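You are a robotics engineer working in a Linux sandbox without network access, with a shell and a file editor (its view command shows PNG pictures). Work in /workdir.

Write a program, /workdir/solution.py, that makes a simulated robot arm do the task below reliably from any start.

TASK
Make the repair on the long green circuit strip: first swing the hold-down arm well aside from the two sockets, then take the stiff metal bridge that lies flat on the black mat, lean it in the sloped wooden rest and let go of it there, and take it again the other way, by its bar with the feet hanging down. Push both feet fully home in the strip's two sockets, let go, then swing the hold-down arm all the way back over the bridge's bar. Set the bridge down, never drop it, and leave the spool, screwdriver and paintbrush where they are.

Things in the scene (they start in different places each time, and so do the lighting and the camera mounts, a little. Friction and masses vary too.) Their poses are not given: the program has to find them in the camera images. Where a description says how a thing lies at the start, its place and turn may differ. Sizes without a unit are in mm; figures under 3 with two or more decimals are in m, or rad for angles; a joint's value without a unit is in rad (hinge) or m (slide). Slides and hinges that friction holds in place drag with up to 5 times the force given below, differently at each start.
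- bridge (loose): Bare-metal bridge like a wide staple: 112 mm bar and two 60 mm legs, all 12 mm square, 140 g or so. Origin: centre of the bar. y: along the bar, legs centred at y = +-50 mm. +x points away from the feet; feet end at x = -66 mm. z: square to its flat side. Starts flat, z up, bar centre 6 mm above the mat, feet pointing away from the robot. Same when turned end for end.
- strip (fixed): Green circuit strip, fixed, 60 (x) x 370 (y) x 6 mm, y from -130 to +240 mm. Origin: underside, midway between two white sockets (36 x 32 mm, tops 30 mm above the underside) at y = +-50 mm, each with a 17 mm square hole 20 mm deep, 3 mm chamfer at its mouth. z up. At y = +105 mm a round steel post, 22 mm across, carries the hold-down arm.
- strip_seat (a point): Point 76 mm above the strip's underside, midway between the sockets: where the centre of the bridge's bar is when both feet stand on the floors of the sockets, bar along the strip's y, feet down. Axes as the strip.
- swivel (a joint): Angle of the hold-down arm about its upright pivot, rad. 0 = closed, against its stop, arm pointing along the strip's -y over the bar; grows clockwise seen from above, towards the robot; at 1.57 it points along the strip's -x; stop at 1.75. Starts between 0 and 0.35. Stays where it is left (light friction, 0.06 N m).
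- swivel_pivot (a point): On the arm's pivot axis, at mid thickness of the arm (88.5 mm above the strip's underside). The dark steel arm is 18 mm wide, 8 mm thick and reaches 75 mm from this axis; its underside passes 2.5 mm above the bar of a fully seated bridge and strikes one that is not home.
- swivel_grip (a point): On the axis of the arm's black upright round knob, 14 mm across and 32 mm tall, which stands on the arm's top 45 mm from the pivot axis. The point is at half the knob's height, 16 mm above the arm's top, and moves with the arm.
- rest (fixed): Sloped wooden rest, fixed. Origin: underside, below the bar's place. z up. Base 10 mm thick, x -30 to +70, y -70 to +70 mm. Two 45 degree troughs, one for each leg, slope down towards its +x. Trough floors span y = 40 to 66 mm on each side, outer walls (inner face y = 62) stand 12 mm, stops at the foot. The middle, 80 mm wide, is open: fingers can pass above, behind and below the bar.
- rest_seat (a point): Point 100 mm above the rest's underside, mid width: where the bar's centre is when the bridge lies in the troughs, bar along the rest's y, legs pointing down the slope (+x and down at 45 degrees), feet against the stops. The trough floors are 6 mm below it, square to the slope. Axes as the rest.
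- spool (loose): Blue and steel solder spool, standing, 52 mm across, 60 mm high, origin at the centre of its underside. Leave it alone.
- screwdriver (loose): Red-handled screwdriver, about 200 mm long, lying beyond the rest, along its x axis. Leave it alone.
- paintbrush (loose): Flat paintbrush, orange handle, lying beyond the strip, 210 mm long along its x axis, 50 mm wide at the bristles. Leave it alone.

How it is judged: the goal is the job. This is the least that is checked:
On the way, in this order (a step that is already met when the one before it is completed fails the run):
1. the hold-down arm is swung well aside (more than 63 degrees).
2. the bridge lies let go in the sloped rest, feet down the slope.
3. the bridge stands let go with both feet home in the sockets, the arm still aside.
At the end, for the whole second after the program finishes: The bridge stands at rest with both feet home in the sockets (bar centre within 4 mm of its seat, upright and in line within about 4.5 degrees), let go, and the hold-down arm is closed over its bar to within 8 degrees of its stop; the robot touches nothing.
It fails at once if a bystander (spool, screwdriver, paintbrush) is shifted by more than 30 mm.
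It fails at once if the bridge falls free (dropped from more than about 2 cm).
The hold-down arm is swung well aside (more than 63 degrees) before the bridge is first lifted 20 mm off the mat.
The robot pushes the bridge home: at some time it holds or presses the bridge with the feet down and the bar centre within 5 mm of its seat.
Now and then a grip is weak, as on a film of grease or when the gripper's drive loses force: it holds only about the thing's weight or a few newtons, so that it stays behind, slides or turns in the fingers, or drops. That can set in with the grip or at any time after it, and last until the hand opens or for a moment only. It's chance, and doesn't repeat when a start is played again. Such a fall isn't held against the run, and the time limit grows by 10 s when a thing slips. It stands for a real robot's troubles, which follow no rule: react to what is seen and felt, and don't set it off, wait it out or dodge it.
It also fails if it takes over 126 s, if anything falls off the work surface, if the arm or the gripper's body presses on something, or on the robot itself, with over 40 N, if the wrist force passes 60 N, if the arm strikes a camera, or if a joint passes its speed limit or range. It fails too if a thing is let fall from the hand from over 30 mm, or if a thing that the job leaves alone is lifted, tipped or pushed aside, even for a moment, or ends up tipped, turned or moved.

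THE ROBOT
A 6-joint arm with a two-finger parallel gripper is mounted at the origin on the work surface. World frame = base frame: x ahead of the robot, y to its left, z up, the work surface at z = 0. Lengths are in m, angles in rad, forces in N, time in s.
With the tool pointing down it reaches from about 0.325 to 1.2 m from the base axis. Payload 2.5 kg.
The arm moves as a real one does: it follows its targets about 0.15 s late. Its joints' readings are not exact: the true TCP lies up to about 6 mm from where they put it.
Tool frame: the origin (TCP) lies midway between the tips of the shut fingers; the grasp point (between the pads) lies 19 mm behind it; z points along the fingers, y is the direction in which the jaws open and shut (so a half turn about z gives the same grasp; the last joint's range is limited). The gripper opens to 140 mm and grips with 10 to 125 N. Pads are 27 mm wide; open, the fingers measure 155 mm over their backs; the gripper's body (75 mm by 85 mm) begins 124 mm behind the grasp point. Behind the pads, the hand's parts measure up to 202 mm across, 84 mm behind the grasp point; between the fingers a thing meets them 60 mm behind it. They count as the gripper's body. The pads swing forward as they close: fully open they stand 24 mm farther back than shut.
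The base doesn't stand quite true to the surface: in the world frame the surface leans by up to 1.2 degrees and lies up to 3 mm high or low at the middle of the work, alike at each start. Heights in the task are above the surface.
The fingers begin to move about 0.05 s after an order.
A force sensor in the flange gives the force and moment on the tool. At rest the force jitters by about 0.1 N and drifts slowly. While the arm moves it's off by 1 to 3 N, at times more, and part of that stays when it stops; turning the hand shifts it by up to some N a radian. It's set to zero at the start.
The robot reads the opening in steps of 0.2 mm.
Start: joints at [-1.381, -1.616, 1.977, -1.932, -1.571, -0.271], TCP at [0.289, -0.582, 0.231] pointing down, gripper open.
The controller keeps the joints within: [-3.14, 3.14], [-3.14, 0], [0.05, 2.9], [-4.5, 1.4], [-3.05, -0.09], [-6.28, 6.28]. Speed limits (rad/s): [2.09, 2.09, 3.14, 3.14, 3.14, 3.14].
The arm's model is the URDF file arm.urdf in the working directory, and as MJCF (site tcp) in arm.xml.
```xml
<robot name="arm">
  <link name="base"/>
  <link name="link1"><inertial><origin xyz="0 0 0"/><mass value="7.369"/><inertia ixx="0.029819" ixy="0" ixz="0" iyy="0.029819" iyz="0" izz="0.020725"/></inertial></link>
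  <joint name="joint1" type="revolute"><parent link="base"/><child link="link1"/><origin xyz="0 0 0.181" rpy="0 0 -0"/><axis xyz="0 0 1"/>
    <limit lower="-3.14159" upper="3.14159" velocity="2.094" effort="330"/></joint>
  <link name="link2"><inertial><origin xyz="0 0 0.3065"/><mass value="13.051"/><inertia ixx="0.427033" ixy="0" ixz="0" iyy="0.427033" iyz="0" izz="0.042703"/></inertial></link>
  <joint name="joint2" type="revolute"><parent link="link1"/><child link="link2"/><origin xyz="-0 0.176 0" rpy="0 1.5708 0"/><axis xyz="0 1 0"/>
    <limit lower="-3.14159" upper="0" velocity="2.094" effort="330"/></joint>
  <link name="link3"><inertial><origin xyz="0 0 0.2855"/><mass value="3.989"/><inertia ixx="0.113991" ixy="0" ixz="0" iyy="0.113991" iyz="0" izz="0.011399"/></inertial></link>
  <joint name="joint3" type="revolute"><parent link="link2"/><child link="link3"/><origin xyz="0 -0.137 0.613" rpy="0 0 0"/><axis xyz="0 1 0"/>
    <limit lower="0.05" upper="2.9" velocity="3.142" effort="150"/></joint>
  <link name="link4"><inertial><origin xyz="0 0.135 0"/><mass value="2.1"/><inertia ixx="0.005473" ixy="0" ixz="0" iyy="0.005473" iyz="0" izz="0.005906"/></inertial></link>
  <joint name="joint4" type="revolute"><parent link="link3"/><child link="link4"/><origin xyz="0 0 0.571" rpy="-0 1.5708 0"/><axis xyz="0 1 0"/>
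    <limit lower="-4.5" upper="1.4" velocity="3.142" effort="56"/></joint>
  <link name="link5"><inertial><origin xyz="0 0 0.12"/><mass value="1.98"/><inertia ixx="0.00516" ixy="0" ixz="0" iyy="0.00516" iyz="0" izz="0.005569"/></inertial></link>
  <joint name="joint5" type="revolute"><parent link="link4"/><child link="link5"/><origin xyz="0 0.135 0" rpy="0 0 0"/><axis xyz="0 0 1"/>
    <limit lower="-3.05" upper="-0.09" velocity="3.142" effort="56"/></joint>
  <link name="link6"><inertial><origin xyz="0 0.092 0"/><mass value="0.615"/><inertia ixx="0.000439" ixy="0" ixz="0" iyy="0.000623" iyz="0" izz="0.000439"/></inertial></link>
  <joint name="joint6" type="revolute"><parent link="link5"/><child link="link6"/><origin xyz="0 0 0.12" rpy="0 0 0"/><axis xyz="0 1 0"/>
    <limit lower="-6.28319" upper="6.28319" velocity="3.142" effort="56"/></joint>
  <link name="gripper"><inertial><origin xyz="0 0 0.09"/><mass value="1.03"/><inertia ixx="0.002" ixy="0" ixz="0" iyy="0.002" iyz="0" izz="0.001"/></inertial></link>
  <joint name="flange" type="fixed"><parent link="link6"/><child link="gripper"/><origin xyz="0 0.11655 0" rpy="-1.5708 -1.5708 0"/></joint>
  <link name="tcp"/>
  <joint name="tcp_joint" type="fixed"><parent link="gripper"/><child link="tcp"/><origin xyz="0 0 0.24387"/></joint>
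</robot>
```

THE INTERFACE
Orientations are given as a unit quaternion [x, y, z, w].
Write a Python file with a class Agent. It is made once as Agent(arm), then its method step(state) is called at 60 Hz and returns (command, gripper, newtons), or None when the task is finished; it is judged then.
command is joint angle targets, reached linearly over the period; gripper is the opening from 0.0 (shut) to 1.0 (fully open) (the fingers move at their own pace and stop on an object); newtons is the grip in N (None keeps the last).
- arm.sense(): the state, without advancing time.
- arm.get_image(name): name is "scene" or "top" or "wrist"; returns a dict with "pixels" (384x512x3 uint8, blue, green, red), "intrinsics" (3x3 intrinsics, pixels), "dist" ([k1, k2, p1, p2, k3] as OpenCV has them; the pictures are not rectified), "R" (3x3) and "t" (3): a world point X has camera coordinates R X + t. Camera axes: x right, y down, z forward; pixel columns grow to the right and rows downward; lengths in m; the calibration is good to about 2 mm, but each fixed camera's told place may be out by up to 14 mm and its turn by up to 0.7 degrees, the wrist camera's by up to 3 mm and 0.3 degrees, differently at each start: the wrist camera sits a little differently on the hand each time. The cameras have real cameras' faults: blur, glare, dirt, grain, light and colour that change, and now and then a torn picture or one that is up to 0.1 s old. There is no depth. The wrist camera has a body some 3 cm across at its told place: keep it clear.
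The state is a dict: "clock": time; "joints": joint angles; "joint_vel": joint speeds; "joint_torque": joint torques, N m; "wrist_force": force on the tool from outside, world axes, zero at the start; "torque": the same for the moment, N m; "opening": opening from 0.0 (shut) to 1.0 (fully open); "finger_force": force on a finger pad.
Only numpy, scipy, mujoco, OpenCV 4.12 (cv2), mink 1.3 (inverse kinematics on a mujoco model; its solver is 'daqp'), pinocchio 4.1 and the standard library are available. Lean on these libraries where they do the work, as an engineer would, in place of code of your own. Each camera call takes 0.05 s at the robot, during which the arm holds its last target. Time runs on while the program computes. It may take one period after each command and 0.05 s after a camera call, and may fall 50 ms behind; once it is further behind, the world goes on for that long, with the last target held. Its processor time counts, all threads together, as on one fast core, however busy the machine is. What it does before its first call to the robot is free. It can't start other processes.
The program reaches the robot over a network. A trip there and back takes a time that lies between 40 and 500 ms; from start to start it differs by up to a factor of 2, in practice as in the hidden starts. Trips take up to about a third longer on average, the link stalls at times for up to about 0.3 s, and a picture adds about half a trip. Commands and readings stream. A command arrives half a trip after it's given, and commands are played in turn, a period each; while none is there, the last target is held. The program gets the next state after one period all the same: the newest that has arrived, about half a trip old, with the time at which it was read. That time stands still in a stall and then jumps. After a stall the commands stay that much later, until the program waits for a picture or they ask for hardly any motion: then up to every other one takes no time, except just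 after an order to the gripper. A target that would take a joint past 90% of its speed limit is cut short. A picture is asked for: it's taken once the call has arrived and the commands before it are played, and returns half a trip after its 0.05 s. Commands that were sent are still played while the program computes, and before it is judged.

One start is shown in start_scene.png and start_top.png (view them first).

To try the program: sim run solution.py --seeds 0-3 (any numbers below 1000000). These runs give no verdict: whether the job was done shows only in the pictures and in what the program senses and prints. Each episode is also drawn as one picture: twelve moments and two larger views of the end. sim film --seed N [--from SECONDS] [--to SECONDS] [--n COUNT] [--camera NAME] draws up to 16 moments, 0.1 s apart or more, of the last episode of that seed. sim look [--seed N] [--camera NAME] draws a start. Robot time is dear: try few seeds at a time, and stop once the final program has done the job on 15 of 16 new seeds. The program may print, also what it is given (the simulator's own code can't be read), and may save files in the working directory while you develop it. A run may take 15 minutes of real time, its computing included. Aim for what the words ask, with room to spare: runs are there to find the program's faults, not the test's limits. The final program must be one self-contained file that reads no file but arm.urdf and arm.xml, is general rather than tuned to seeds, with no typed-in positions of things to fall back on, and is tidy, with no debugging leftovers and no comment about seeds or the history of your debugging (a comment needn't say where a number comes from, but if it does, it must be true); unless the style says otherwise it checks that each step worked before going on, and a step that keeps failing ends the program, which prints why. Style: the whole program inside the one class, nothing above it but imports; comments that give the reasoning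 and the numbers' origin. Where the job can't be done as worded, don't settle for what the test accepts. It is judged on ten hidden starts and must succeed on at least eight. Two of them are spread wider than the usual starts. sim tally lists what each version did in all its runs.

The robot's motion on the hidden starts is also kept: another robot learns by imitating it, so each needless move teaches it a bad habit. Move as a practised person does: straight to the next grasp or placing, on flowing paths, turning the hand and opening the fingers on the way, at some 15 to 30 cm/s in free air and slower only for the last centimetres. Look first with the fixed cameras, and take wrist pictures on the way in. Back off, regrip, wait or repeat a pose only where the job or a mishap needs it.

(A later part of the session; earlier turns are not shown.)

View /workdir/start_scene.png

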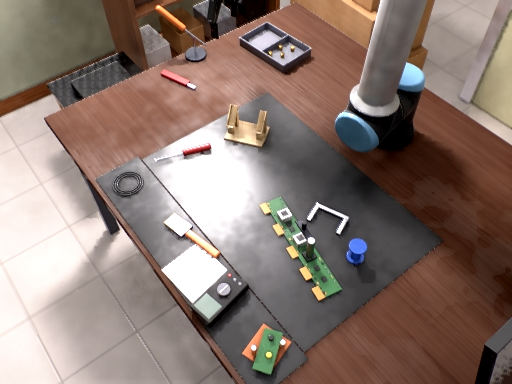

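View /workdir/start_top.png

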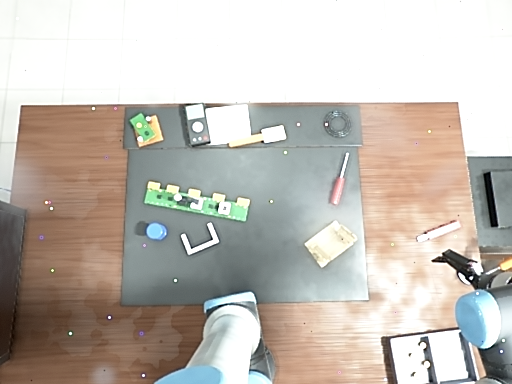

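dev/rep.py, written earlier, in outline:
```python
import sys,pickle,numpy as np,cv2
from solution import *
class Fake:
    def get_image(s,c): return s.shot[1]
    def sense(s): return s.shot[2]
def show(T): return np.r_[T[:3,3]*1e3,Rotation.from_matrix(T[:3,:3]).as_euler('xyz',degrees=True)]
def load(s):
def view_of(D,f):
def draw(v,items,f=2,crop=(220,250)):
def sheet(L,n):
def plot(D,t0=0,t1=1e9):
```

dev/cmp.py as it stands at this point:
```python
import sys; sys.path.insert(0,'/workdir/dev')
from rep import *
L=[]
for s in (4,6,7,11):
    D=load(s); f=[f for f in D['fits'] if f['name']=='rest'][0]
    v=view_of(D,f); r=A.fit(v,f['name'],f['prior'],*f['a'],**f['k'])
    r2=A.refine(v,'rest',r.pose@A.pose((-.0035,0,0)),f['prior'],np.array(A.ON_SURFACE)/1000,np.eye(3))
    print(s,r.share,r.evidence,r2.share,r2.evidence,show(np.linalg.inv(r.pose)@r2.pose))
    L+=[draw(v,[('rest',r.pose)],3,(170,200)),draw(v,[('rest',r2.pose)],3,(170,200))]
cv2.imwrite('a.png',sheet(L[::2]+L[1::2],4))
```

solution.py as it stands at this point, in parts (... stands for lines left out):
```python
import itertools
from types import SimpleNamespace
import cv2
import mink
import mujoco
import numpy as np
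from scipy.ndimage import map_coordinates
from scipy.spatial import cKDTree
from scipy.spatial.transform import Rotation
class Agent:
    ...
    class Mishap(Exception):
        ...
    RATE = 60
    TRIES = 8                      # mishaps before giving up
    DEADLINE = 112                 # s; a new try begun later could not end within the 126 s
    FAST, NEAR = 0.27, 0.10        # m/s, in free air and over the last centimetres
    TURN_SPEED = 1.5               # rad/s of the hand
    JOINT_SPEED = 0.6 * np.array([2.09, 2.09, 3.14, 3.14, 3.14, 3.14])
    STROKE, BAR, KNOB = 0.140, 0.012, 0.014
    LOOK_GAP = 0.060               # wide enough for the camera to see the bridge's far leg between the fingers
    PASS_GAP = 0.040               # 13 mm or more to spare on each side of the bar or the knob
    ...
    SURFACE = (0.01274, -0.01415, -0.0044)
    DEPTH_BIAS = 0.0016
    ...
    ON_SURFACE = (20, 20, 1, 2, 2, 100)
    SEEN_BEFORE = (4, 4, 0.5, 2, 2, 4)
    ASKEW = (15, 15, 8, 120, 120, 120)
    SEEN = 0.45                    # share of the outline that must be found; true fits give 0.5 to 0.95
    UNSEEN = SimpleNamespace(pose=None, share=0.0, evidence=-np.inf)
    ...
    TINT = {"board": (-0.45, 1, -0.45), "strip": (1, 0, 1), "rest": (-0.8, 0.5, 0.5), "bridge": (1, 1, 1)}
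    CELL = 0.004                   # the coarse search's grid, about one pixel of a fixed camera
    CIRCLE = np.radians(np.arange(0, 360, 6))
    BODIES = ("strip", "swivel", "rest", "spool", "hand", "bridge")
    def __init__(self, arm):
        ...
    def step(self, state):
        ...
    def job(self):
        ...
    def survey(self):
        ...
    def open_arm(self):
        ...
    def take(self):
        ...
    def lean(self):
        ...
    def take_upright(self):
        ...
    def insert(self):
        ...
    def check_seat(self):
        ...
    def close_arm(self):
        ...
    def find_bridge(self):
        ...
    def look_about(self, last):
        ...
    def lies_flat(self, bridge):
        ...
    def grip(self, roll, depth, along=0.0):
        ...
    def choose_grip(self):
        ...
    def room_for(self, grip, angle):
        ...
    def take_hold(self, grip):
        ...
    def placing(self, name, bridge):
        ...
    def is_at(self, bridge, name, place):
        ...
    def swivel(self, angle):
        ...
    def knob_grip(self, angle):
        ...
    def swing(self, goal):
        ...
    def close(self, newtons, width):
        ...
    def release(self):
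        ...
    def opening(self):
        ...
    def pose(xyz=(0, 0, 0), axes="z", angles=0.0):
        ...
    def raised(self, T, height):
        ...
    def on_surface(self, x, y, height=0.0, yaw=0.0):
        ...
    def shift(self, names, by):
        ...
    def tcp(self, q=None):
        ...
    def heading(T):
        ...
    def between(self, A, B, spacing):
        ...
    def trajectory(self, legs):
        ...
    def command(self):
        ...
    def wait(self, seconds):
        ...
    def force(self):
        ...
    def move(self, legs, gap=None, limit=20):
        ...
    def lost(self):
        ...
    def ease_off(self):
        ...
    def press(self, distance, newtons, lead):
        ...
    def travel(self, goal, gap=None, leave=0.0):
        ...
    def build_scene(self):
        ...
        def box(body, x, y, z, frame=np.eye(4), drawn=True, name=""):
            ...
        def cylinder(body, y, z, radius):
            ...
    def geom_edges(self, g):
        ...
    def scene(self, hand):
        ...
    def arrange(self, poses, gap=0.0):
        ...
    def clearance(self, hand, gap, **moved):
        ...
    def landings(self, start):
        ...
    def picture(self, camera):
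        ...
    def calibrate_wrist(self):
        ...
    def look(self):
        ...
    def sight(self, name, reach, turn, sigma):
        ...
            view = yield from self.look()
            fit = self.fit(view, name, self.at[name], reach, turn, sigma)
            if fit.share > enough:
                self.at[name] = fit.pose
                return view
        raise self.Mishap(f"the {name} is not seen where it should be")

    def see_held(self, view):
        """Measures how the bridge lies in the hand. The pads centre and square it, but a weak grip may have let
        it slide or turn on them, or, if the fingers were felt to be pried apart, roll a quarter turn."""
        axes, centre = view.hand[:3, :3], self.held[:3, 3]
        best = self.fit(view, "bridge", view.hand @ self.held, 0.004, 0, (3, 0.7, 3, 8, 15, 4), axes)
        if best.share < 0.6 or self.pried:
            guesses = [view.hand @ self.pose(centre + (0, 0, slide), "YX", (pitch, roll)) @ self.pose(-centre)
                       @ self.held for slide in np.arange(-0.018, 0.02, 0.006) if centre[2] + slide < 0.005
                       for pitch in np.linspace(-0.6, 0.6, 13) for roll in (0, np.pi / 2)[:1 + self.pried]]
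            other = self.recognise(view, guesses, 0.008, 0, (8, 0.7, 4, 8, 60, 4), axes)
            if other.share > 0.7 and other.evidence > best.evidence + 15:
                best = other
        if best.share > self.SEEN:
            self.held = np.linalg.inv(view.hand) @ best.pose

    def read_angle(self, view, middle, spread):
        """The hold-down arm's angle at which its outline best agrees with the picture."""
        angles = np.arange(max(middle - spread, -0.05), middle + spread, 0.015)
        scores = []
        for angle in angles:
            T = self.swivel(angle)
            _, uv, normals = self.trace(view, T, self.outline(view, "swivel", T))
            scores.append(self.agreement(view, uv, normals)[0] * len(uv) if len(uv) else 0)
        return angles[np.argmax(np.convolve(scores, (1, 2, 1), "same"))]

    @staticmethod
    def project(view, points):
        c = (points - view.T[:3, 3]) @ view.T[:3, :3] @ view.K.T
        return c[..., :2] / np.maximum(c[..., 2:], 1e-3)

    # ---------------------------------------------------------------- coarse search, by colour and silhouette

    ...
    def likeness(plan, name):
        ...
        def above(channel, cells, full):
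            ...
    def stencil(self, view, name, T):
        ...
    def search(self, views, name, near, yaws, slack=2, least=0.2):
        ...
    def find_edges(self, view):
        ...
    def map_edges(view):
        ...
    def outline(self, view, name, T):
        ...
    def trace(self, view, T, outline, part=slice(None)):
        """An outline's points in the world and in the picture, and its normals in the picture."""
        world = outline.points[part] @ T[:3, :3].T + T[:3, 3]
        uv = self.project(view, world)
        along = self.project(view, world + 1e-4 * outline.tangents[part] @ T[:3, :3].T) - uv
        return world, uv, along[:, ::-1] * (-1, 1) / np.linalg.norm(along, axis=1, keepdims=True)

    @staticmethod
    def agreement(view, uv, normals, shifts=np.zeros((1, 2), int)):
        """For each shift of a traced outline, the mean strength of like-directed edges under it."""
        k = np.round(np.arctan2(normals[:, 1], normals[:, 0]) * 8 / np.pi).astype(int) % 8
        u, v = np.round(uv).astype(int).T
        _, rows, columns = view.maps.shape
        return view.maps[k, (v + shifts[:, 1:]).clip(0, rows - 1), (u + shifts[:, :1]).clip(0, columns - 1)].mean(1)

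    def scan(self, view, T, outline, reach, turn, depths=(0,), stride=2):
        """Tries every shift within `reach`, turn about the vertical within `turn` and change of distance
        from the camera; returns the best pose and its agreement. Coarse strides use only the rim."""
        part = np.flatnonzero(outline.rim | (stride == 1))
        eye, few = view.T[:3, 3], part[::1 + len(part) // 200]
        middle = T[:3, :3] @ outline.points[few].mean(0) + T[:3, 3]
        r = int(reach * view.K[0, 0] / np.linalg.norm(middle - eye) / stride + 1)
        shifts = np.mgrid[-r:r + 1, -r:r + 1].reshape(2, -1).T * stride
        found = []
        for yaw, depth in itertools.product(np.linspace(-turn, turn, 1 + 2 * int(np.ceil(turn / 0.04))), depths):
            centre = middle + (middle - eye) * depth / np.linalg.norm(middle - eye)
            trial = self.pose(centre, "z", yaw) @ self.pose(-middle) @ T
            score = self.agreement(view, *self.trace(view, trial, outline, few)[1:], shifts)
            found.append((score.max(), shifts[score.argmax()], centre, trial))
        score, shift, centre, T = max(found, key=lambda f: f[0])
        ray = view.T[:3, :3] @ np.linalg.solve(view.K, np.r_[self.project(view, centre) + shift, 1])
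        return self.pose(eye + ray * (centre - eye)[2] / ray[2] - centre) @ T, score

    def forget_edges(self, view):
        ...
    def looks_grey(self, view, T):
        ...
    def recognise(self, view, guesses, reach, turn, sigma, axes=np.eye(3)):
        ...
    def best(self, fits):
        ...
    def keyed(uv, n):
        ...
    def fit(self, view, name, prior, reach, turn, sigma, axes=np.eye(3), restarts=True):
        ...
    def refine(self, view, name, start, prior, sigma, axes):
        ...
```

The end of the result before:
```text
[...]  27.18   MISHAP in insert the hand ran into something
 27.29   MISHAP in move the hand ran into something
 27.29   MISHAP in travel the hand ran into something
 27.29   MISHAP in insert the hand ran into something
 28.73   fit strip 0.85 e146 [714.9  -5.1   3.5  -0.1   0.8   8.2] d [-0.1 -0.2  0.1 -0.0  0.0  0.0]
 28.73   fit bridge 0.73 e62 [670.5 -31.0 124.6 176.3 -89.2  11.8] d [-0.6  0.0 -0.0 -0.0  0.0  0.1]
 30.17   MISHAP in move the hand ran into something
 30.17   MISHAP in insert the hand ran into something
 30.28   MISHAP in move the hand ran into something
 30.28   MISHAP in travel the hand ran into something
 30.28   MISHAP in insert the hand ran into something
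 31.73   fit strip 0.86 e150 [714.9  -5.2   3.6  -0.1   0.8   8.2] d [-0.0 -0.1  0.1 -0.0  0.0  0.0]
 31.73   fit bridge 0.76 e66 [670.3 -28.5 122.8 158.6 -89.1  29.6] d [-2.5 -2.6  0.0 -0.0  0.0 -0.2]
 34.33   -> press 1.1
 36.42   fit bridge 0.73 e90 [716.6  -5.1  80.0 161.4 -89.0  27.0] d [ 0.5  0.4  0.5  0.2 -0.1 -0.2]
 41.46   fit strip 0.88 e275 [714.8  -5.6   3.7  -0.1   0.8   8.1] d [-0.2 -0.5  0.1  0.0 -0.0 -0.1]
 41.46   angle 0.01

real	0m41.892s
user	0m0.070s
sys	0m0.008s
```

```bash
cd /workdir && cat dev/tr.py; python dev/tr.py 14 26.6 27.9 3;  python dev/tr.py 14 29.6 30.8 3; cat > dev/cmp.py <<'E'
import sys; sys.path.insert(0,'/workdir/dev')
from rep import *
L=[];M=[]
for s in (14,12,13,5,7,9):
    D=load(s); k=[i for i,f in enumerate(D['fits']) if f['name']=='strip' and f['held'] is not None][0]; f=D['fits'][k+1]
    v=view_of(D,f); print(s,show(np.linalg.inv(f['hand'])@f['T']),show(np.linalg.inv(f['hand'])@f['cam']))
    L+=[draw(v,[('bridge',f['T'])],4,(70,210))]
cv2.imwrite('a.png',sheet(L,6))
E
python dev/cmp.py
```

View /workdir/a.png

```text
import sys; sys.path.insert(0,'/workdir/dev')
from rep import *
np.set_printoptions(precision=2)
D=load(sys.argv[1]); k=int(sys.argv[4]) if len(sys.argv)>4 else 2
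for st,r in [l for l in D['log'] if float(sys.argv[2])<=l[0]['clock']<=float(sys.argv[3])][::k]:
    print(f"{st['clock']:.2f}",A.tcp(st['joints'])[:3,3]*1e3,'cmd',A.tcp(r[0])[:3,3]*1e3,'F',st['wrist_force'],'M',st['torque'],f"gap {st['opening']*140:.1f}/{r[1]*140:.0f} ff {st['finger_force']:.1f}")
26.60 [682.82 -22.67 105.53] cmd [714.74  -0.42  93.65] F [-0.46  0.81 -0.98] M [-0.05  0.04  0.01] gap 11.3/0 ff 12.7
26.64 [687.1  -19.76 105.3 ] cmd [714.74  -0.42  90.95] F [-0.37  0.4  -0.93] M [-0.03  0.01  0.01] gap 11.3/0 ff 12.7
26.70 [693.53 -15.35 105.05] cmd [714.74  -0.42  88.59] F [-0.34 -0.17 -1.41] M [ 0.01 -0.05  0.  ] gap 11.3/0 ff 12.7
26.75 [699.02 -11.56 104.67] cmd [714.74  -0.42  86.6 ] F [-0.35  0.01 -0.54] M [ 0.04 -0.09  0.01] gap 11.3/0 ff 12.7
26.80 [704.01  -8.15 104.06] cmd [714.74  -0.42  84.92] F [-0.12  0.13 -0.96] M [ 0.07 -0.14  0.01] gap 11.3/0 ff 12.7
26.85 [707.98  -5.34 102.83] cmd [714.74  -0.42  83.38] F [-0.44  0.48 -0.78] M [ 0.09 -0.18  0.  ] gap 11.3/0 ff 12.7
26.90 [710.81  -3.32 101.06] cmd [714.74  -0.42  81.88] F [ 0.15  0.12 -0.11] M [ 0.09 -0.17  0.  ] gap 11.3/0 ff 12.7
26.96 [712.79  -1.88  98.41] cmd [714.74  -0.42  80.38] F [-0.45  0.35 -0.75] M [ 0.06 -0.12  0.  ] gap 11.3/0 ff 12.7
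27.01 [713.68  -1.19  95.86] cmd [714.73  -0.42  78.88] F [-0.41  0.53 -0.83] M [ 0.04 -0.09  0.01] gap 11.3/0 ff 12.7
27.04 [714.01  -0.91  94.11] cmd [714.73  -0.42  77.38] F [-0.39 -0.29 -1.26] M [ 0.03 -0.08  0.01] gap 11.3/0 ff 12.7
27.08 [714.98  -0.85  92.76] cmd [714.75  -0.57  82.19] F [-2.39  2.71 31.17] M [ 0.92  1.11 -0.01] gap 11.3/0 ff 16.5
27.13 [716.64  -0.84  92.04] cmd [714.68  -0.78  90.18] F [-2.    6.63 44.47] M [2.13 0.85 0.  ] gap 11.3/0 ff 20.4
27.20 [718.26  -0.85  90.98] cmd [715.24  -0.84  92.54] F [-0.75  7.07 54.47] M [ 2.54  0.43 -0.01] gap 11.3/0 ff 24.4
27.25 [718.1   -2.07  89.08] cmd [717.06  -0.85  91.61] F [  3.49 -18.25   7.5 ] M [-3.68 -0.47  0.24] gap 11.3/0 ff 17.0
27.29 [716.33  -1.31  85.87] cmd [718.26  -0.85  90.99] F [ 0.23 -2.73 -1.1 ] M [-1.21 -0.07  0.03] gap 11.3/0 ff 14.3
27.34 [715.14  -0.87  83.01] cmd [718.26  -0.85  91.18] F [ 0.88 -3.   -0.76] M [-1.41 -0.25  0.03] gap 11.3/0 ff 13.3
27.41 [714.91  -0.83  80.66] cmd [718.27  -0.85  92.15] F [ 0.64 -3.85  0.15] M [-1.63 -0.27  0.04] gap 11.3/0 ff 13.3
27.45 [714.81  -0.84  79.74] cmd [718.29  -0.86  94.63] F [ 1.35 -3.68 -1.22] M [-1.57 -0.41  0.03] gap 11.3/0 ff 13.2
27.50 [714.39  -0.83  80.72] cmd [718.32  -0.87  99.01] F [ 0.61 -2.58 -3.32] M [-1.34 -0.28  0.04] gap 11.3/0 ff 13.0
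27.54 [714.26  -0.87  83.56] cmd [718.05  -1.03 104.85] F [ 0.06 -2.62 -2.12] M [-1.13 -0.11  0.03] gap 11.3/0 ff 13.0
27.57 [714.62  -0.91  86.15] cmd [716.52  -1.86 110.69] F [ 0.21 -1.62 -1.1 ] M [-0.71 -0.05  0.02] gap 11.3/0 ff 13.1
27.64 [715.98  -0.87  89.44] cmd [712.61  -3.98 114.86] F [ 0.02 -0.11 -0.2 ] M [-0.05 -0.04  0.  ] gap 11.3/0 ff 13.1
27.70 [717.01  -0.82  90.44] cmd [705.76  -7.7  116.48] F [-0.29  0.02 -1.1 ] M [ 0.01 -0.05  0.  ] gap 11.3/0 ff 13.1
27.76 [717.53  -0.81  91.02] cmd [696.44 -12.72 115.83] F [-0.93  0.12 -1.39] M [ 0.01 -0.04  0.  ] gap 11.3/0 ff 13.1
27.81 [717.68  -0.79  91.97] cmd [686.44 -18.   113.96] F [-1.53  0.03 -2.31] M [-0.03  0.17  0.04] gap 11.3/0 ff 13.1
27.85 [717.73  -0.78  93.53] cmd [678.01 -22.36 112.08] F [-0.42  0.33 -2.31] M [ 0.02 -0.1   0.  ] gap 11.3/0 ff 13.1
27.90 [717.77  -0.86  96.68] cmd [672.43 -25.21 110.81] F [-0.4   0.94 -2.65] M [ 0.02 -0.04  0.01] gap 11.3/0 ff 13.1
29.60 [690.52 -14.74 107.58] cmd [714.75  -0.6   88.86] F [-0.79 -0.54 -0.51] M [ 0.   -0.04 -0.  ] gap 11.3/0 ff 13.1
29.60 [690.52 -14.74 107.58] cmd [714.75  -0.6   86.94] F [-0.79 -0.54 -0.51] M [ 0.   -0.04 -0.  ] gap 11.3/0 ff 13.1
29.69 [700.95  -8.78 106.03] cmd [714.75  -0.6   85.29] F [ 0.29  1.17 -0.81] M [ 0.05 -0.13  0.  ] gap 11.3/0 ff 13.1
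29.75 [706.37  -5.64 104.57] cmd [714.75  -0.6   83.77] F [ 0.51  0.32 -0.64] M [ 0.08 -0.17  0.01] gap 11.3/0 ff 13.1
29.80 [709.76  -3.65 102.72] cmd [714.75  -0.6   82.27] F [ 0.45  0.92 -1.1 ] M [ 0.08 -0.17  0.02] gap 11.3/0 ff 13.1
29.85 [711.96  -2.33 100.45] cmd [714.75  -0.6   80.77] F [-0.11  0.25 -0.02] M [ 0.07 -0.16  0.  ] gap 11.3/0 ff 13.1
29.90 [713.23  -1.53  97.88] cmd [714.74  -0.6   79.27] F [-0.26 -0.38 -0.66] M [ 0.06 -0.11 -0.01] gap 11.3/0 ff 13.1
29.94 [713.82  -1.13  95.67] cmd [714.75  -0.6   77.77] F [-0.07  0.18 -0.74] M [ 0.03 -0.09  0.01] gap 11.3/0 ff 13.1
29.98 [714.16  -0.9   93.49] cmd [714.75  -0.6   76.27] F [-0.4   0.43 -1.05] M [ 0.03 -0.07 -0.  ] gap 11.3/0 ff 13.1
30.02 [714.36  -0.81  91.89] cmd [714.75  -0.6   74.77] F [-4.67  4.19 22.57] M [ 1.42  1.15 -0.01] gap 11.3/0 ff 15.8
30.11 [716.96  -0.65  90.55] cmd [714.81  -0.69  83.09] F [-2.9   9.28 44.5 ] M [ 3.17  1.1  -0.01] gap 11.3/0 ff 21.1
30.15 [717.81  -0.71  89.92] cmd [714.74  -0.75  91.45] F [-1.11  9.64 48.99] M [ 3.21  0.68 -0.  ] gap 11.3/0 ff 23.1
30.21 [718.69  -0.83  88.89] cmd [715.99  -0.77  90.7 ] F [ 6.24  2.53 24.45] M [-1.59 -1.21  0.04] gap 11.3/0 ff 21.8
30.25 [718.14  -2.23  87.03] cmd [717.86  -0.78  89.58] F [  2.79 -19.18   6.67] M [-3.74 -0.45  0.24] gap 11.3/0 ff 17.2
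30.30 [716.06  -1.36  83.3 ] cmd [718.48  -0.79  89.23] F [-0.63 -2.69 -1.5 ] M [-1.21 -0.13  0.03] gap 11.3/0 ff 14.2
30.35 [715.11  -1.03  80.69] cmd [718.48  -0.79  89.6 ] F [ 0.22 -3.08 -0.65] M [-1.48 -0.23  0.03] gap 11.3/0 ff 13.8
30.41 [714.94  -1.02  78.63] cmd [718.49  -0.79  91.  ] F [ 0.08 -4.38  0.68] M [-1.65 -0.28  0.04] gap 11.3/0 ff 13.8
30.44 [714.89  -1.02  77.79] cmd [718.52  -0.8   94.1 ] F [ 0.37 -3.91 -1.02] M [-1.55 -0.36  0.04] gap 11.3/0 ff 13.8
30.49 [714.48  -0.96  78.36] cmd [718.52  -0.83  99.07] F [ 0.17 -3.18 -3.88] M [-1.32 -0.3   0.03] gap 11.3/0 ff 13.5
30.55 [714.44  -0.95  82.4 ] cmd [717.95  -1.15 105.14] F [-0.21 -2.71 -2.02] M [-1.14 -0.09  0.04] gap 11.3/0 ff 13.6
30.58 [715.05  -0.94  84.93] cmd [715.72  -2.35 110.7 ] F [-0.08 -2.19 -0.27] M [-0.69 -0.05  0.02] gap 11.3/0 ff 13.6
30.63 [716.27  -0.87  87.35] cmd [710.83  -5.03 114.29] F [ 0.17 -0.53 -0.19] M [-0.19 -0.05  0.01] gap 11.3/0 ff 13.6
30.70 [717.4   -0.8   88.62] cmd [702.99  -9.32 115.46] F [ 0.07  0.19 -1.02] M [ 0.01 -0.04  0.01] gap 11.3/0 ff 13.6
30.75 [717.73  -0.77  89.22] cmd [693.13 -14.62 114.74] F [-1.08  0.13 -2.4 ] M [-0.05  0.34 -0.01] gap 11.3/0 ff 13.7
30.79 [717.78  -0.74  90.06] cmd [683.39 -19.75 113.22] F [-0.98 -0.21 -2.69] M [-0.07  0.42  0.01] gap 11.3/0 ff 13.7
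14 [   4.3   -0.5  -15.2  -82.2   89.8 -172.2] [  70.6    0.5 -224.8  -12.1    0.    90.1]
12 [  -1.7    0.1  -15.5  -80.8   89.7 -170.7] [  69.4    2.1 -225.4  -12.1   -0.    90. ]
13 [  0.4  -0.3 -18.6  78.6  89.9 -11.5] [  69.3   -0.  -223.6  -12.1   -0.1   89.9]
5 [  0.8   0.3 -18.6  92.9  89.9   2.8] [  67.1    1.2 -225.7  -12.1   -0.1   89.9]
7 [   0.    -0.7  -18.3  -67.1   89.8 -157.2] [  69.7    1.9 -224.7  -12.1    0.1   90.2]
9 [  0.1   0.1 -19.9  88.7  89.8  -1.5] [  69.3    0.4 -224.5  -12.1   -0.    90. ]
```

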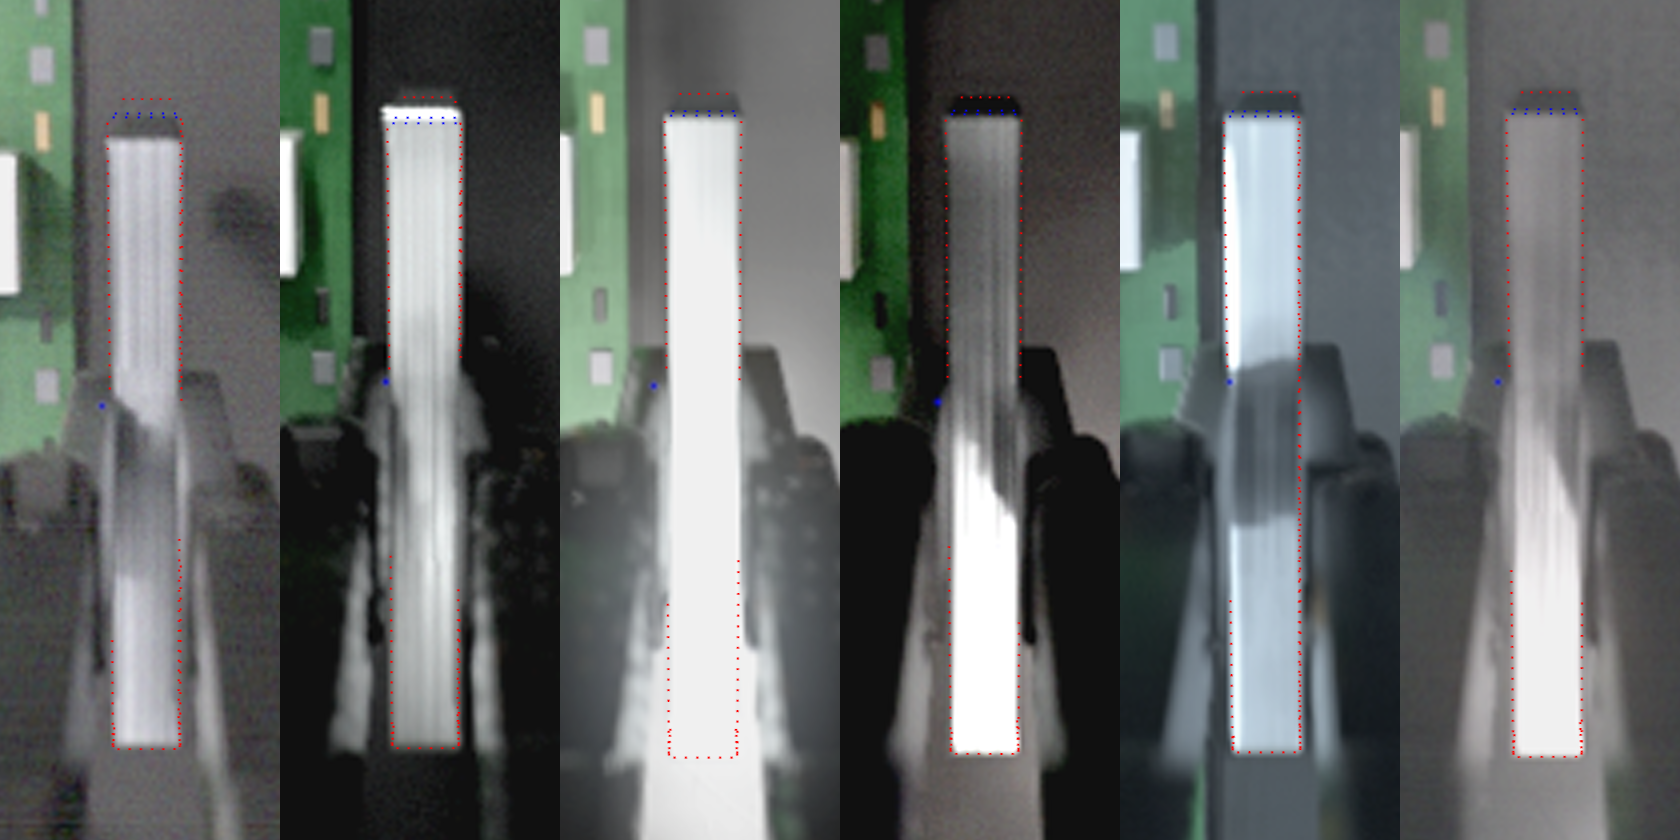

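```bash
cd /workdir && python - <<'E'
s=open('solution.py').read()
old=s[s.index('    def see_held('):s.index('    def read_angle')]
new='''    def see_held(self, view):
        """Measures how the bridge lies in the hand. The pads centre and square it, but a weak grip may have let
        it slide or turn on them, or, if the fingers were felt to be pried apart, roll a quarter turn.

        The long sides of the bar look the same however it slides, so the few edges that run across them count
        as much. Each kind of slip costs 0.15 of the score of up to 2: it must be seen to be believed."""
        centre, found = self.held[:3, 3], []
        slips = np.mgrid[-0.012:0.0121:0.001, 0:1, -0.012:0.0045 - centre[2]:0.002].reshape(3, -1).T
        slip_cost = 0.15 * (1 - np.exp(-(slips / (0.003, 1, 0.004)) ** 2)).sum(1)
        for roll, pitch in itertools.product((0, np.pi / 2)[:1 + self.pried], np.sinh(np.arange(-6, 7) / 2) / 20):
            T = view.hand @ self.pose(centre, "YX", (pitch, roll)) @ self.pose(-centre) @ self.held
            outline = self.outline(view, "bridge", T)
            world, _, normals = self.trace(view, T, outline)
            across = np.abs(normals[:, 1]) > 0.7
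            if min(across.sum(), outline.rim.sum()) >= 8 and not across.all():
                steps = slips @ view.hand[:3, :3].T
                strength = self.agreement(view, self.project(view, world + steps[:, None]), normals)
                score = strength[:, across].mean(1) + strength[:, ~across].mean(1) - slip_cost
                score -= 0.15 * (min(abs(pitch) / 0.05, 1) + abs(pitch) + bool(roll))
                found.append((score.max(), self.pose(steps[score.argmax()]) @ T))
        if found:
            T = max(found, key=lambda f: f[0])[1]
            fit = self.refine(view, "bridge", T, T, np.array((1.5, 0.7, 1.5, 8, 15, 4)) / 1000, view.hand[:3, :3])
            if fit.share > self.SEEN:
                self.held = np.linalg.inv(view.hand) @ fit.pose

'''
s=s.replace(old,new)
old=s[s.index('    def agreement('):s.index('    def scan(')]
new='''    def agreement(view, uv, normals):
        """The strength of like-directed edges under each point of a traced outline, or of many placings of it."""
        k = np.round(np.arctan2(normals[:, 1], normals[:, 0]) * 8 / np.pi).astype(int) % 8
        uv = np.round(uv).astype(int)
        _, rows, columns = view.maps.shape
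        return view.maps[k, uv[..., 1].clip(0, rows - 1), uv[..., 0].clip(0, columns - 1)]

'''
s=s.replace(old,new)
s=s.replace("scores.append(self.agreement(view, uv, normals)[0] * len(uv) if len(uv) else 0)","scores.append(self.agreement(view, uv, normals).sum())")
s=s.replace("""            score = self.agreement(view, *self.trace(view, trial, outline, few)[1:], shifts)
""","""            _, uv, normals = self.trace(view, trial, outline, few)
            score = self.agreement(view, uv + shifts[:, None], normals).mean(1)
""")
open('solution.py','w').write(s)
E
cat > dev/held.py <<'E'
import sys; sys.path.insert(0,'/workdir/dev')
from rep import *; import time
def dev(a,b):
    return np.r_[(b-a)[[0,2],3]*1e3,np.degrees(Rotation.from_matrix(b[:3,:3]@a[:3,:3].T).as_rotvec()[1])]
np.set_printoptions(precision=0,floatmode='fixed',formatter={'float':lambda x:f'{x:3.0f}'})
for s in sys.argv[1:]:
    D=load(s); seen=set()
    for f in D['fits']:
        if f['held'] is None or f['name']=='bridge' or f['shot'] in seen: continue
        seen.add(f['shot']); v=view_of(D,f); H=f['held']; c=H[:3,3]; o=f"{s:>2} {f['name']:5}"
        for sl,p in ((0,0),(-.006,0),(-.012,0),(-.018,0),(0,.15),(0,-.15)):
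            A.held=A.pose(c+(0,0,sl),'y',p)@A.pose(-c)@H; A.pried=False; t=time.process_time(); A.see_held(v); t=time.process_time()-t
            o+=str(dev(H,A.held))
            if sl==p==0: o+=f'{t:.2f} '
        print(o)
E
python dev/held.py 0 1 2 3 4 5 6 7 8 9 10 11 12 13 14
```

```text
 0 rest [ -0  -2  -0]0.09 [ -0  -3   0][ -0  -2  -0][ -0  -2  -0][ -1   0  -2][ -1  -0  -9]
 0 strip[  1  -2   0]0.09 [  1  -2   0][  1  -2   0][  1  -2   0][  1   0  -2][ -0   6  -8]
 1 rest [ -0  -0  -0]0.09 [  0  -3   0][ -0  -0  -0][ -0  -0  -0][ -1   2  -2][ -1  -0  -9]
 1 strip[ -0  -0  -0]0.10 [ -1  11 -17][ -1   2  -0][ -2  12  -4][ -2   8  -9][ -2   8  -9]
 2 rest [ -0   0  -0]0.09 [ -0   0  -0][ -0   1  -0][ -0   1  -0][ -0   1  -1][ -1  -0  -9]
 2 strip[  1   0  -0]0.10 [ -0   6  -4][ -0   6  -4][ -0  14  -4][  0   4  -2][ -0   8  -9]
 3 rest [  1  -1  -1]0.09 [  1  -5   1][  0   4  -0][  0   4  -0][  0   0  -2][ -0  -0  -8]
 3 strip[ -0   4  -0]0.10 [ -0   4  -0][ -0   4  -0][ -1   7  -0][ -1  10  -9][ -1  10  -8]
 4 rest [ -1   0   0]0.09 [ -0  -6   0][  0 -12   0][  1 -18  -0][  2   0   8][ -1  -0  -9]
 4 strip[  1   2   0]0.08 [  1  -6  -3][  2 -12  -0][  2 -16  -0][  0   4  -2][ -0   6  -3]
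 5 rest [ -0  -0   0]0.09 [ -0  -1   1][ -0  -0   0][ -0  -1   1][ -1   1  -1][ -1  -0  -8]
 5 strip[  0   0  -3]0.08 [  1  -4  -3][ -1  14  -3][ -1  14  -3][ -2   7  -2][  0   0  -2]
 6 rest [ -0  -0  -0]0.09 [  1  -5   0][  0 -12   0][ -0  -0  -0][ -0   0   9][ -1   0  -9]
 6 strip[  1   1  -3]0.09 [  1  -1   0][  1  -1   0][  2 -18  -3][  1   0  -2][ -0   7  -8]
 7 rest [  1  -1  -0]0.09 [  1  -3   0][  1  -3   0][  1  -3   0][  1  -0  -2][  1  -0  -2]
 7 strip[ -1   2   0]0.10 [ -1   2   0][ -1   2   0][ -2  10  -0][ -1  13 -20][ -2  10  -8]
 8 rest [ -0   1   0]0.09 [ -0   1   0][ -0   1   0][ -0   1   0][  4   0   8][ -1  -0  -9]
 9 rest [ -0  -1  -0]0.09 [  0  -3   0][ -0   0  -0][ -0   0  -0][ -1   1  -2][ -1   0  -8]
 9 strip[ -0  -1  -0]0.08 [  0  -2  -0][ -0  -1  -0][ -0  -1  -0][ -1   6  -9][ -1   6  -8]
10 rest [ -1  -0   0]0.08 [ -0  -1   0][ -1   1  -0][ -1   1  -0][ -1   1  -1][ -0  -1   1]
10 strip[  1   0   0]0.09 [  1   0   0][ -0   2   0][  1   0   0][ -0  -0   2][ -1   8  -8]
11 rest [ -0   1   0]0.09 [  0  -6   0][ -0   2   0][ -0   2   0][ -0   0  -2][ -2  -0  -9]
11 strip[ -0   2   0]0.08 [ -1   8  -6][ -1   8  -6][ -1   9  -6][ -1  10  -9][ -1  10  -8]
12 rest [  1  -1  -1]0.09 [  1  -4  -0][  1  -1  -1][  1  -1  -1][  1  -1  -2][ -0   5  -8]
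12 strip[  1   0  -0]0.09 [  0   1   0][ -1   5  -0][ -1   5  -0][  0   2  -2][ -0   8  -8]
13 rest [ -0  -1  -0]0.08 [  0  -1   0][  0  -1   0][  0  -1   0][ -0  -2  -1][ -1  -0  -8]
13 rest [ -0  -2   0]0.08 [ -0  -2   0][ -0  -2   0][ -0  -2   0][ -1   0  -1][ -1  -0  -9]
13 strip[  0   0  -0]0.08 [  0  -6  -3][ -2  20  -3][ -2  20  -3][  0   0 -20][ -1   0  -9]
14 rest [  1   0   0]0.09 [  1  -4   0][  0   2  -0][  0   2  -0][  3   0   9][ -1  -0  -9]
14 strip[ -1  14  -0]0.08 [ -1  14  -0][ -1  14  -0][ -1  22  -4][ -1  20  -9][ -1  20  -9]
14 strip[ -5  14  -6]0.08 [ -5  14  -6][ -6  13  -3][ -6  13  -3][ -1  -5   8][ -5  16  -9]
14 strip[ -5  12  -6]0.08 [ -5  12  -6][ -5  12  -6][ -5  12  -6][ -5  14  -9][ -5  14  -9]
```

```bash
cd /workdir && python - <<'E'
s=open('solution.py').read()
old=s[s.index('        centre, found = self.held[:3, 3], []'):s.index('        if found:\n')]
new='''        centre, found, counts = self.held[:3, 3], [], None
        slips = np.mgrid[-0.012:0.0121:0.001, 0:1, -0.012:0.0045 - centre[2]:0.002].reshape(3, -1).T
        steps = slips @ view.hand[:3, :3].T
        slip_cost = 0.1 * (1 - np.exp(-(slips / (0.003, 1, 0.004)) ** 2)) @ (2, 0, 1)
        pitches = sorted(np.sinh(np.arange(-6, 7) / 2) / 20, key=abs)
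        for roll, pitch in itertools.product((0, np.pi / 2)[:1 + self.pried], pitches):
            T = view.hand @ self.pose(centre, "YX", (pitch, roll)) @ self.pose(-centre) @ self.held
            world, _, normals = self.trace(view, T, self.outline(view, "bridge", T))
            across = (np.abs(normals[:, 1]) > 0.7).astype(int)
            counts = np.bincount(across, minlength=2) + 1 if counts is None else counts
            strength = self.agreement(view, self.project(view, world + steps[:, None]), normals)
            score = (np.minimum(strength, 0.6) / 0.6 - 0.25) @ (1 / counts[across]) - slip_cost
            score -= 0.2 * (min(abs(pitch) / 0.05, 1) + abs(pitch) + bool(roll))
            found.append((score.max(), self.pose(steps[score.argmax()]) @ T))
'''
s=s.replace(old,new)
open('solution.py','w').write(s)
E
python dev/held.py 0 1 2 3 4 5 6 7 8 9 10 11 12 13 14
```

```text
 0 rest [ -0  -1  -0]0.08 [ -0  -3   0][ -1  -0  -1][ -0  -1  -0][ -1   0  -2][ -1   2  -9]
 0 strip[  1  -2   0]0.08 [  1  -2   0][  1  -2   0][  1  -2   0][  0   2  -2][ -0   3  -3]
 1 rest [ -0  -0  -0]0.08 [  0  -3   0][ -0  -0  -0][ -0  -0  -0][ -1   2  -2][ -2   4  -9]
 1 strip[ -0  -0  -0]0.09 [ -0  -0  -0][ -0  -0  -0][  0  -2   1][ -1   2  -2][ -3   6  -3]
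 2 rest [ -0   0  -0]0.08 [ -0   0  -0][ -0   1  -0][ -0   2  -1][ -0   1  -1][ -1  -0  -9]
 2 strip[  1   1  -0]0.08 [  1   1  -0][  1   1  -0][  1   1  -0][  0   4  -2][  0   4  -3]
 3 rest [  1  -1  -1]0.08 [  1  -1  -0][  1  -1  -1][  1  -1  -1][  0   0  -2][ -1   5  -8]
 3 strip[ -0   4  -0]0.09 [ -0   4  -0][ -0   4  -0][ -0   6  -3][ -1   7  -2][ -0   6  -3]
 4 rest [ -1   0   0]0.08 [ -0  -6   0][ -1   0   0][ -1   0   0][  2   4   8][ -1  -0  -9]
 4 strip[  1   2   0]0.09 [  2  -1   0][  2  -1   0][  2  -1   0][  0   4  -2][ -0   6  -3]
 5 rest [ -0  -0   0]0.09 [ -0  -1   1][ -0  -0   0][ -0  -0   0][ -1   1  -1][ -1  -0  -8]
 5 strip[ -2   5  -0]0.09 [ -2   5  -0][  0   8   0][  0   8   0][  0  -0   2][  0   0  -2]
 6 rest [ -0  -0  -0]0.08 [  0  -2   0][ -0  -0  -0][ -0   0  -1][ -0   0  -2][ -1  -2  -9]
 6 strip[  0   2  -3]0.09 [  1  -1   0][  1  -1   0][  2  -3   0][ -0   3  -2][  0   3  -3]
 7 rest [  1  -1  -0]0.09 [  1  -3   0][  1  -3   0][  1  -3   0][  1  -1   2][  1  -3   2]
 7 strip[ -1   2   0]0.09 [ -1   2   0][ -1   2   0][ -2  10  -0][  1   1  -2][ -2   7  -3]
 8 rest [ -0   1   0]0.09 [ -0   1   0][ -0   1   0][ -0   1   0][ -1   5  -2][ -1  -0  -9]
 9 rest [ -0  -1  -0]0.08 [  0  -3   0][ -0  -1  -0][ -0  -1  -0][ -2   7  -8][ -2   7  -8]
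 9 strip[ -0  -1  -0]0.08 [ -0  -1  -0][ -0  -1  -0][ -0  -1  -0][ -1   2  -2][ -1   2  -3]
10 rest [ -1   1  -0]0.09 [ -1   1  -0][ -1   1  -0][ -1   1  -0][ -0  -1   2][ -0  -1   1]
10 strip[  1   0   0]0.09 [  1   0   0][  1   0   0][ -1  12   0][  0   2  -2][ -0   4  -2]
11 rest [ -0   2   0]0.09 [ -1   3  -0][ -1   4  -3][ -1   3  -0][ -0   2  -1][ -1  -2  -9]
11 strip[ -0   2   0]0.08 [ -0   2   0][ -0   2   0][ -0   2   0][ -1  10  -9][ -1   5  -3]
12 rest [  1  -1  -1]0.09 [  1  -1  -1][  1   2   0][  1   2   0][  1  -1  -2][ -0   5  -8]
12 strip[  0   1   0]0.09 [  0   1   0][ -0   8   0][ -0   8   0][  0  -5   6][  0   2  -2]
13 rest [ -0  -1  -0]0.08 [ -0  -1  -0][ -0  -1  -0][ -0  -1  -0][  0  -2   1][ -1   7  -8]
13 rest [ -0  -1  -0]0.08 [ -0  -2   0][ -0  -2   0][ -0  -2   0][ -1   0  -1][ -1   2  -9]
13 strip[  0   0  -0]0.09 [  0  -4  -3][ -1  12  -3][ -1  12  -3][ -2  20   5][ -1   0  -3]
14 rest [  0  -0  -2]0.09 [ -1   6 -10][  0   2  -0][  0   2  -0][  0  -0  -2][ -1   2  -9]
14 strip[ -1  14  -0]0.09 [ -1  14  -0][ -1  14  -0][ -1  14  -0][ -1  16  -2][ -1  16  -3]
14 strip[ -4   8  -0]0.09 [ -4   8  -0][ -4   8  -0][ -4   8  -0][ -5  11  -2][ -4  10  -3]
14 strip[ -4   6  -0]0.09 [ -5  11  -3][ -4   6  -0][ -4   6  -0][ -5   9  -2][ -5  10  -3]
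```

```bash
cd /workdir && python - <<'E'
s=open('solution.py').read()
old=s[s.index('    def see_held('):s.index('    def read_angle')]
new='''    def see_held(self, view):
        """Measures how the bridge lies in the hand. The pads centre and square it, but a weak grip may have let
        it slide or turn on them, or, if the fingers were felt to be pried apart, roll a quarter turn.

        The bar's long sides look much the same however it slides, so the few edges that run across them
        count as much, up to 0.75 each. Each kind of slip costs 0.2: it must be seen to be believed."""
        centre, axes, found, counts = self.held[:3, 3], view.hand[:3, :3], [], None
        slips = np.mgrid[-0.012:0.0121:0.001, 0:1, -0.012:0.0045 - centre[2]:0.002].reshape(3, -1).T
        slip_cost = (1 - np.exp(-(slips / 0.003) ** 2)).sum(1)
        for roll, pitch in itertools.product((0, np.pi / 2)[:1 + self.pried], sorted(np.arange(-8, 9) / 20, key=abs)):
            T = view.hand @ self.pose(centre, "YX", (pitch, roll)) @ self.pose(-centre) @ self.held
            world, _, normals = self.trace(view, T, self.outline(view, "bridge", T))
            across = (np.abs(normals[:, 1]) > 0.7).astype(int)
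            counts = np.bincount(across, minlength=2) + 1 if counts is None else counts
            strength = self.agreement(view, self.project(view, world + (slips @ axes.T)[:, None]), normals)
            score = (np.minimum(strength / 0.6, 1) - 0.25) @ (1 / counts[across])
            score -= 0.2 * (slip_cost + bool(pitch) + abs(pitch) + bool(roll))
            found.append((score.max(), self.pose(axes @ slips[score.argmax()]) @ T))
        T = max(found, key=lambda f: f[0])[1]
        fit = self.refine(view, "bridge", T, T, np.array((1.5, 0.7, 1.5, 8, 15, 4)) / 1000, axes)
        if fit.share > self.SEEN:
            self.held = np.linalg.inv(view.hand) @ fit.pose

'''
s=s.replace(old,new)
open('solution.py','w').write(s)
E
python dev/held.py 0 1 2 3 4 5 6 7 8 9 10 11 12 13 14
```

```text
 0 rest [ -0  -1  -0]0.11 [ -0  -3   0][  1 -12  -3][ -1   2  -9][ -1   1  -2][ -1  -0  -9]
 0 strip[  0  -0  -0]0.12 [  1  -2   0][  1  -2   0][  1  -2   0][  1   1  -3][  1   1  -3]
 1 rest [ -0  -0  -0]0.12 [  0  -3   0][ -0  -0  -0][ -0  -0  -0][ -0  -0  -0][ -1  -0  -9]
 1 strip[ -0  -0  -0]0.12 [ -0  -0  -0][ -0  -0  -0][ -1  14   0][ -1   2  -3][ -1   2  -3]
 2 rest [ -0   0  -0]0.11 [ -0   1  -0][ -0   1  -0][ -0   0  -2][ -0   0  -0][ -0   0  -0]
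 2 strip[  1   0  -0]0.12 [  1   1  -0][  1   1  -0][  1   1  -0][  0   4  -3][  0   4  -3]
 3 rest [  1  -1  -1]0.11 [  1  -5   1][  1  -1  -1][  1  -1  -1][  1  -1  -1][ -0  -0  -8]
 3 strip[  0   3   0]0.12 [ -0   4  -0][ -0   4  -0][ -0   6  -3][ -0   6  -3][ -0   6  -3]
 4 rest [ -1   0   0]0.13 [ -0  -6   0][  0 -12   0][  1 -18  -0][ -1   0   0][ -1  -0  -9]
 4 strip[  1   2   0]0.11 [  1  -4   0][  2 -12  -0][  3 -18  -0][  1   2   0][  1   2   0]
 5 rest [ -0  -0   0]0.12 [ -0  -1   1][ -0  -0   0][ -0  -0   0][ -0  -0   0][ -1  -0  -8]
 5 strip[ -2   5  -0]0.12 [  0   8   0][  0   8   0][  0   8   0][ -0  -1   3][ -0  -1   3]
 6 rest [ -0  -0  -0]0.11 [  1  -5   0][  0 -12   0][  0 -18   0][ -0   0   9][ -1   0  -9]
 6 strip[  1   1  -3]0.12 [  1  -1   0][  1  -1   0][  2  -3   0][  1   1  -3][  1   1  -3]
 7 rest [  1  -1  -0]0.13 [  1  -3   0][  1  -3   0][  1  -3   0][  0  -1   3][  0  -1   3]
 7 strip[  0   1   0]0.12 [ -1   2   0][ -1   2   0][ -2  10  -0][  0   1   0][ -2   7  -3]
 8 rest [ -0   1   0]0.11 [ -0   1   0][ -0   1   0][ -0   1   0][ -0   1   0][ -1  -0  -9]
 9 rest [ -0  -1  -0]0.11 [  0  -4   1][ -0  -1  -0][ -0  -1  -0][ -1   0  -8][ -1   0  -8]
 9 strip[ -0  -1  -0]0.11 [ -0  -1  -0][ -0  -1  -0][ -0  -1  -0][ -0  -1  -0][ -1   2  -3]
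10 rest [ -1  -0   0]0.11 [  1  -4   1][ -1   1  -0][ -1   1  -0][ -1  -0   0][ -1  -0  -9]
10 strip[  1   0   0]0.11 [  1   0   0][  1   0   0][ -1  12   0][  1   0   0][  1   0   0]
11 rest [ -0   1   0]0.11 [  0  -6   0][ -1   3  -0][ -1   3  -0][ -0   1   0][ -2  -0  -9]
11 strip[  0   0   0]0.12 [ -0   2   0][ -0   2   0][ -0   2   0][ -0   4  -3][ -0   4  -3]
12 rest [  1  -1  -1]0.12 [  1  -4  -0][  1   2   0][  1   2   0][  1  -1  -1][ -0   0  -8]
12 strip[  0   0   0]0.12 [  0   1   0][ -0   8   0][ -0   8   0][  0   0   0][  0   0   0]
13 rest [ -0  -1  -0]0.11 [  0  -2   0][ -0  -1  -0][ -0  -1  -0][ -0  -1  -0][ -0  -1  -0]
13 rest [ -0  -1  -0]0.10 [ -0  -3   0][ -0  -2   0][ -0  -2   0][ -0  -1  -0][ -0  -1  -0]
13 strip[  0   0  -0]0.10 [  0  -6  -3][ -1   8  -3][ -1   8  -3][ -1   0  -3][ -1   0  -3]
14 rest [ -0   0  -3]0.11 [ -0  -6  -9][  0   2  -0][  0   2  -0][ -0   0  -3][ -1  -0  -9]
14 strip[ -1  14  -0]0.11 [ -1  14  -0][ -1  14  -0][ -1  14  -0][ -2  18  -3][ -2  18  -3]
14 strip[ -4   8  -0]0.11 [ -4   8  -0][ -4   8  -0][ -4   8  -0][ -4   8  -0][ -4   8  -0]
14 strip[ -4   6  -0]0.11 [ -4   6  -0][ -4   6  -0][ -4   6  -0][ -4   8  -3][ -4   8  -3]
```

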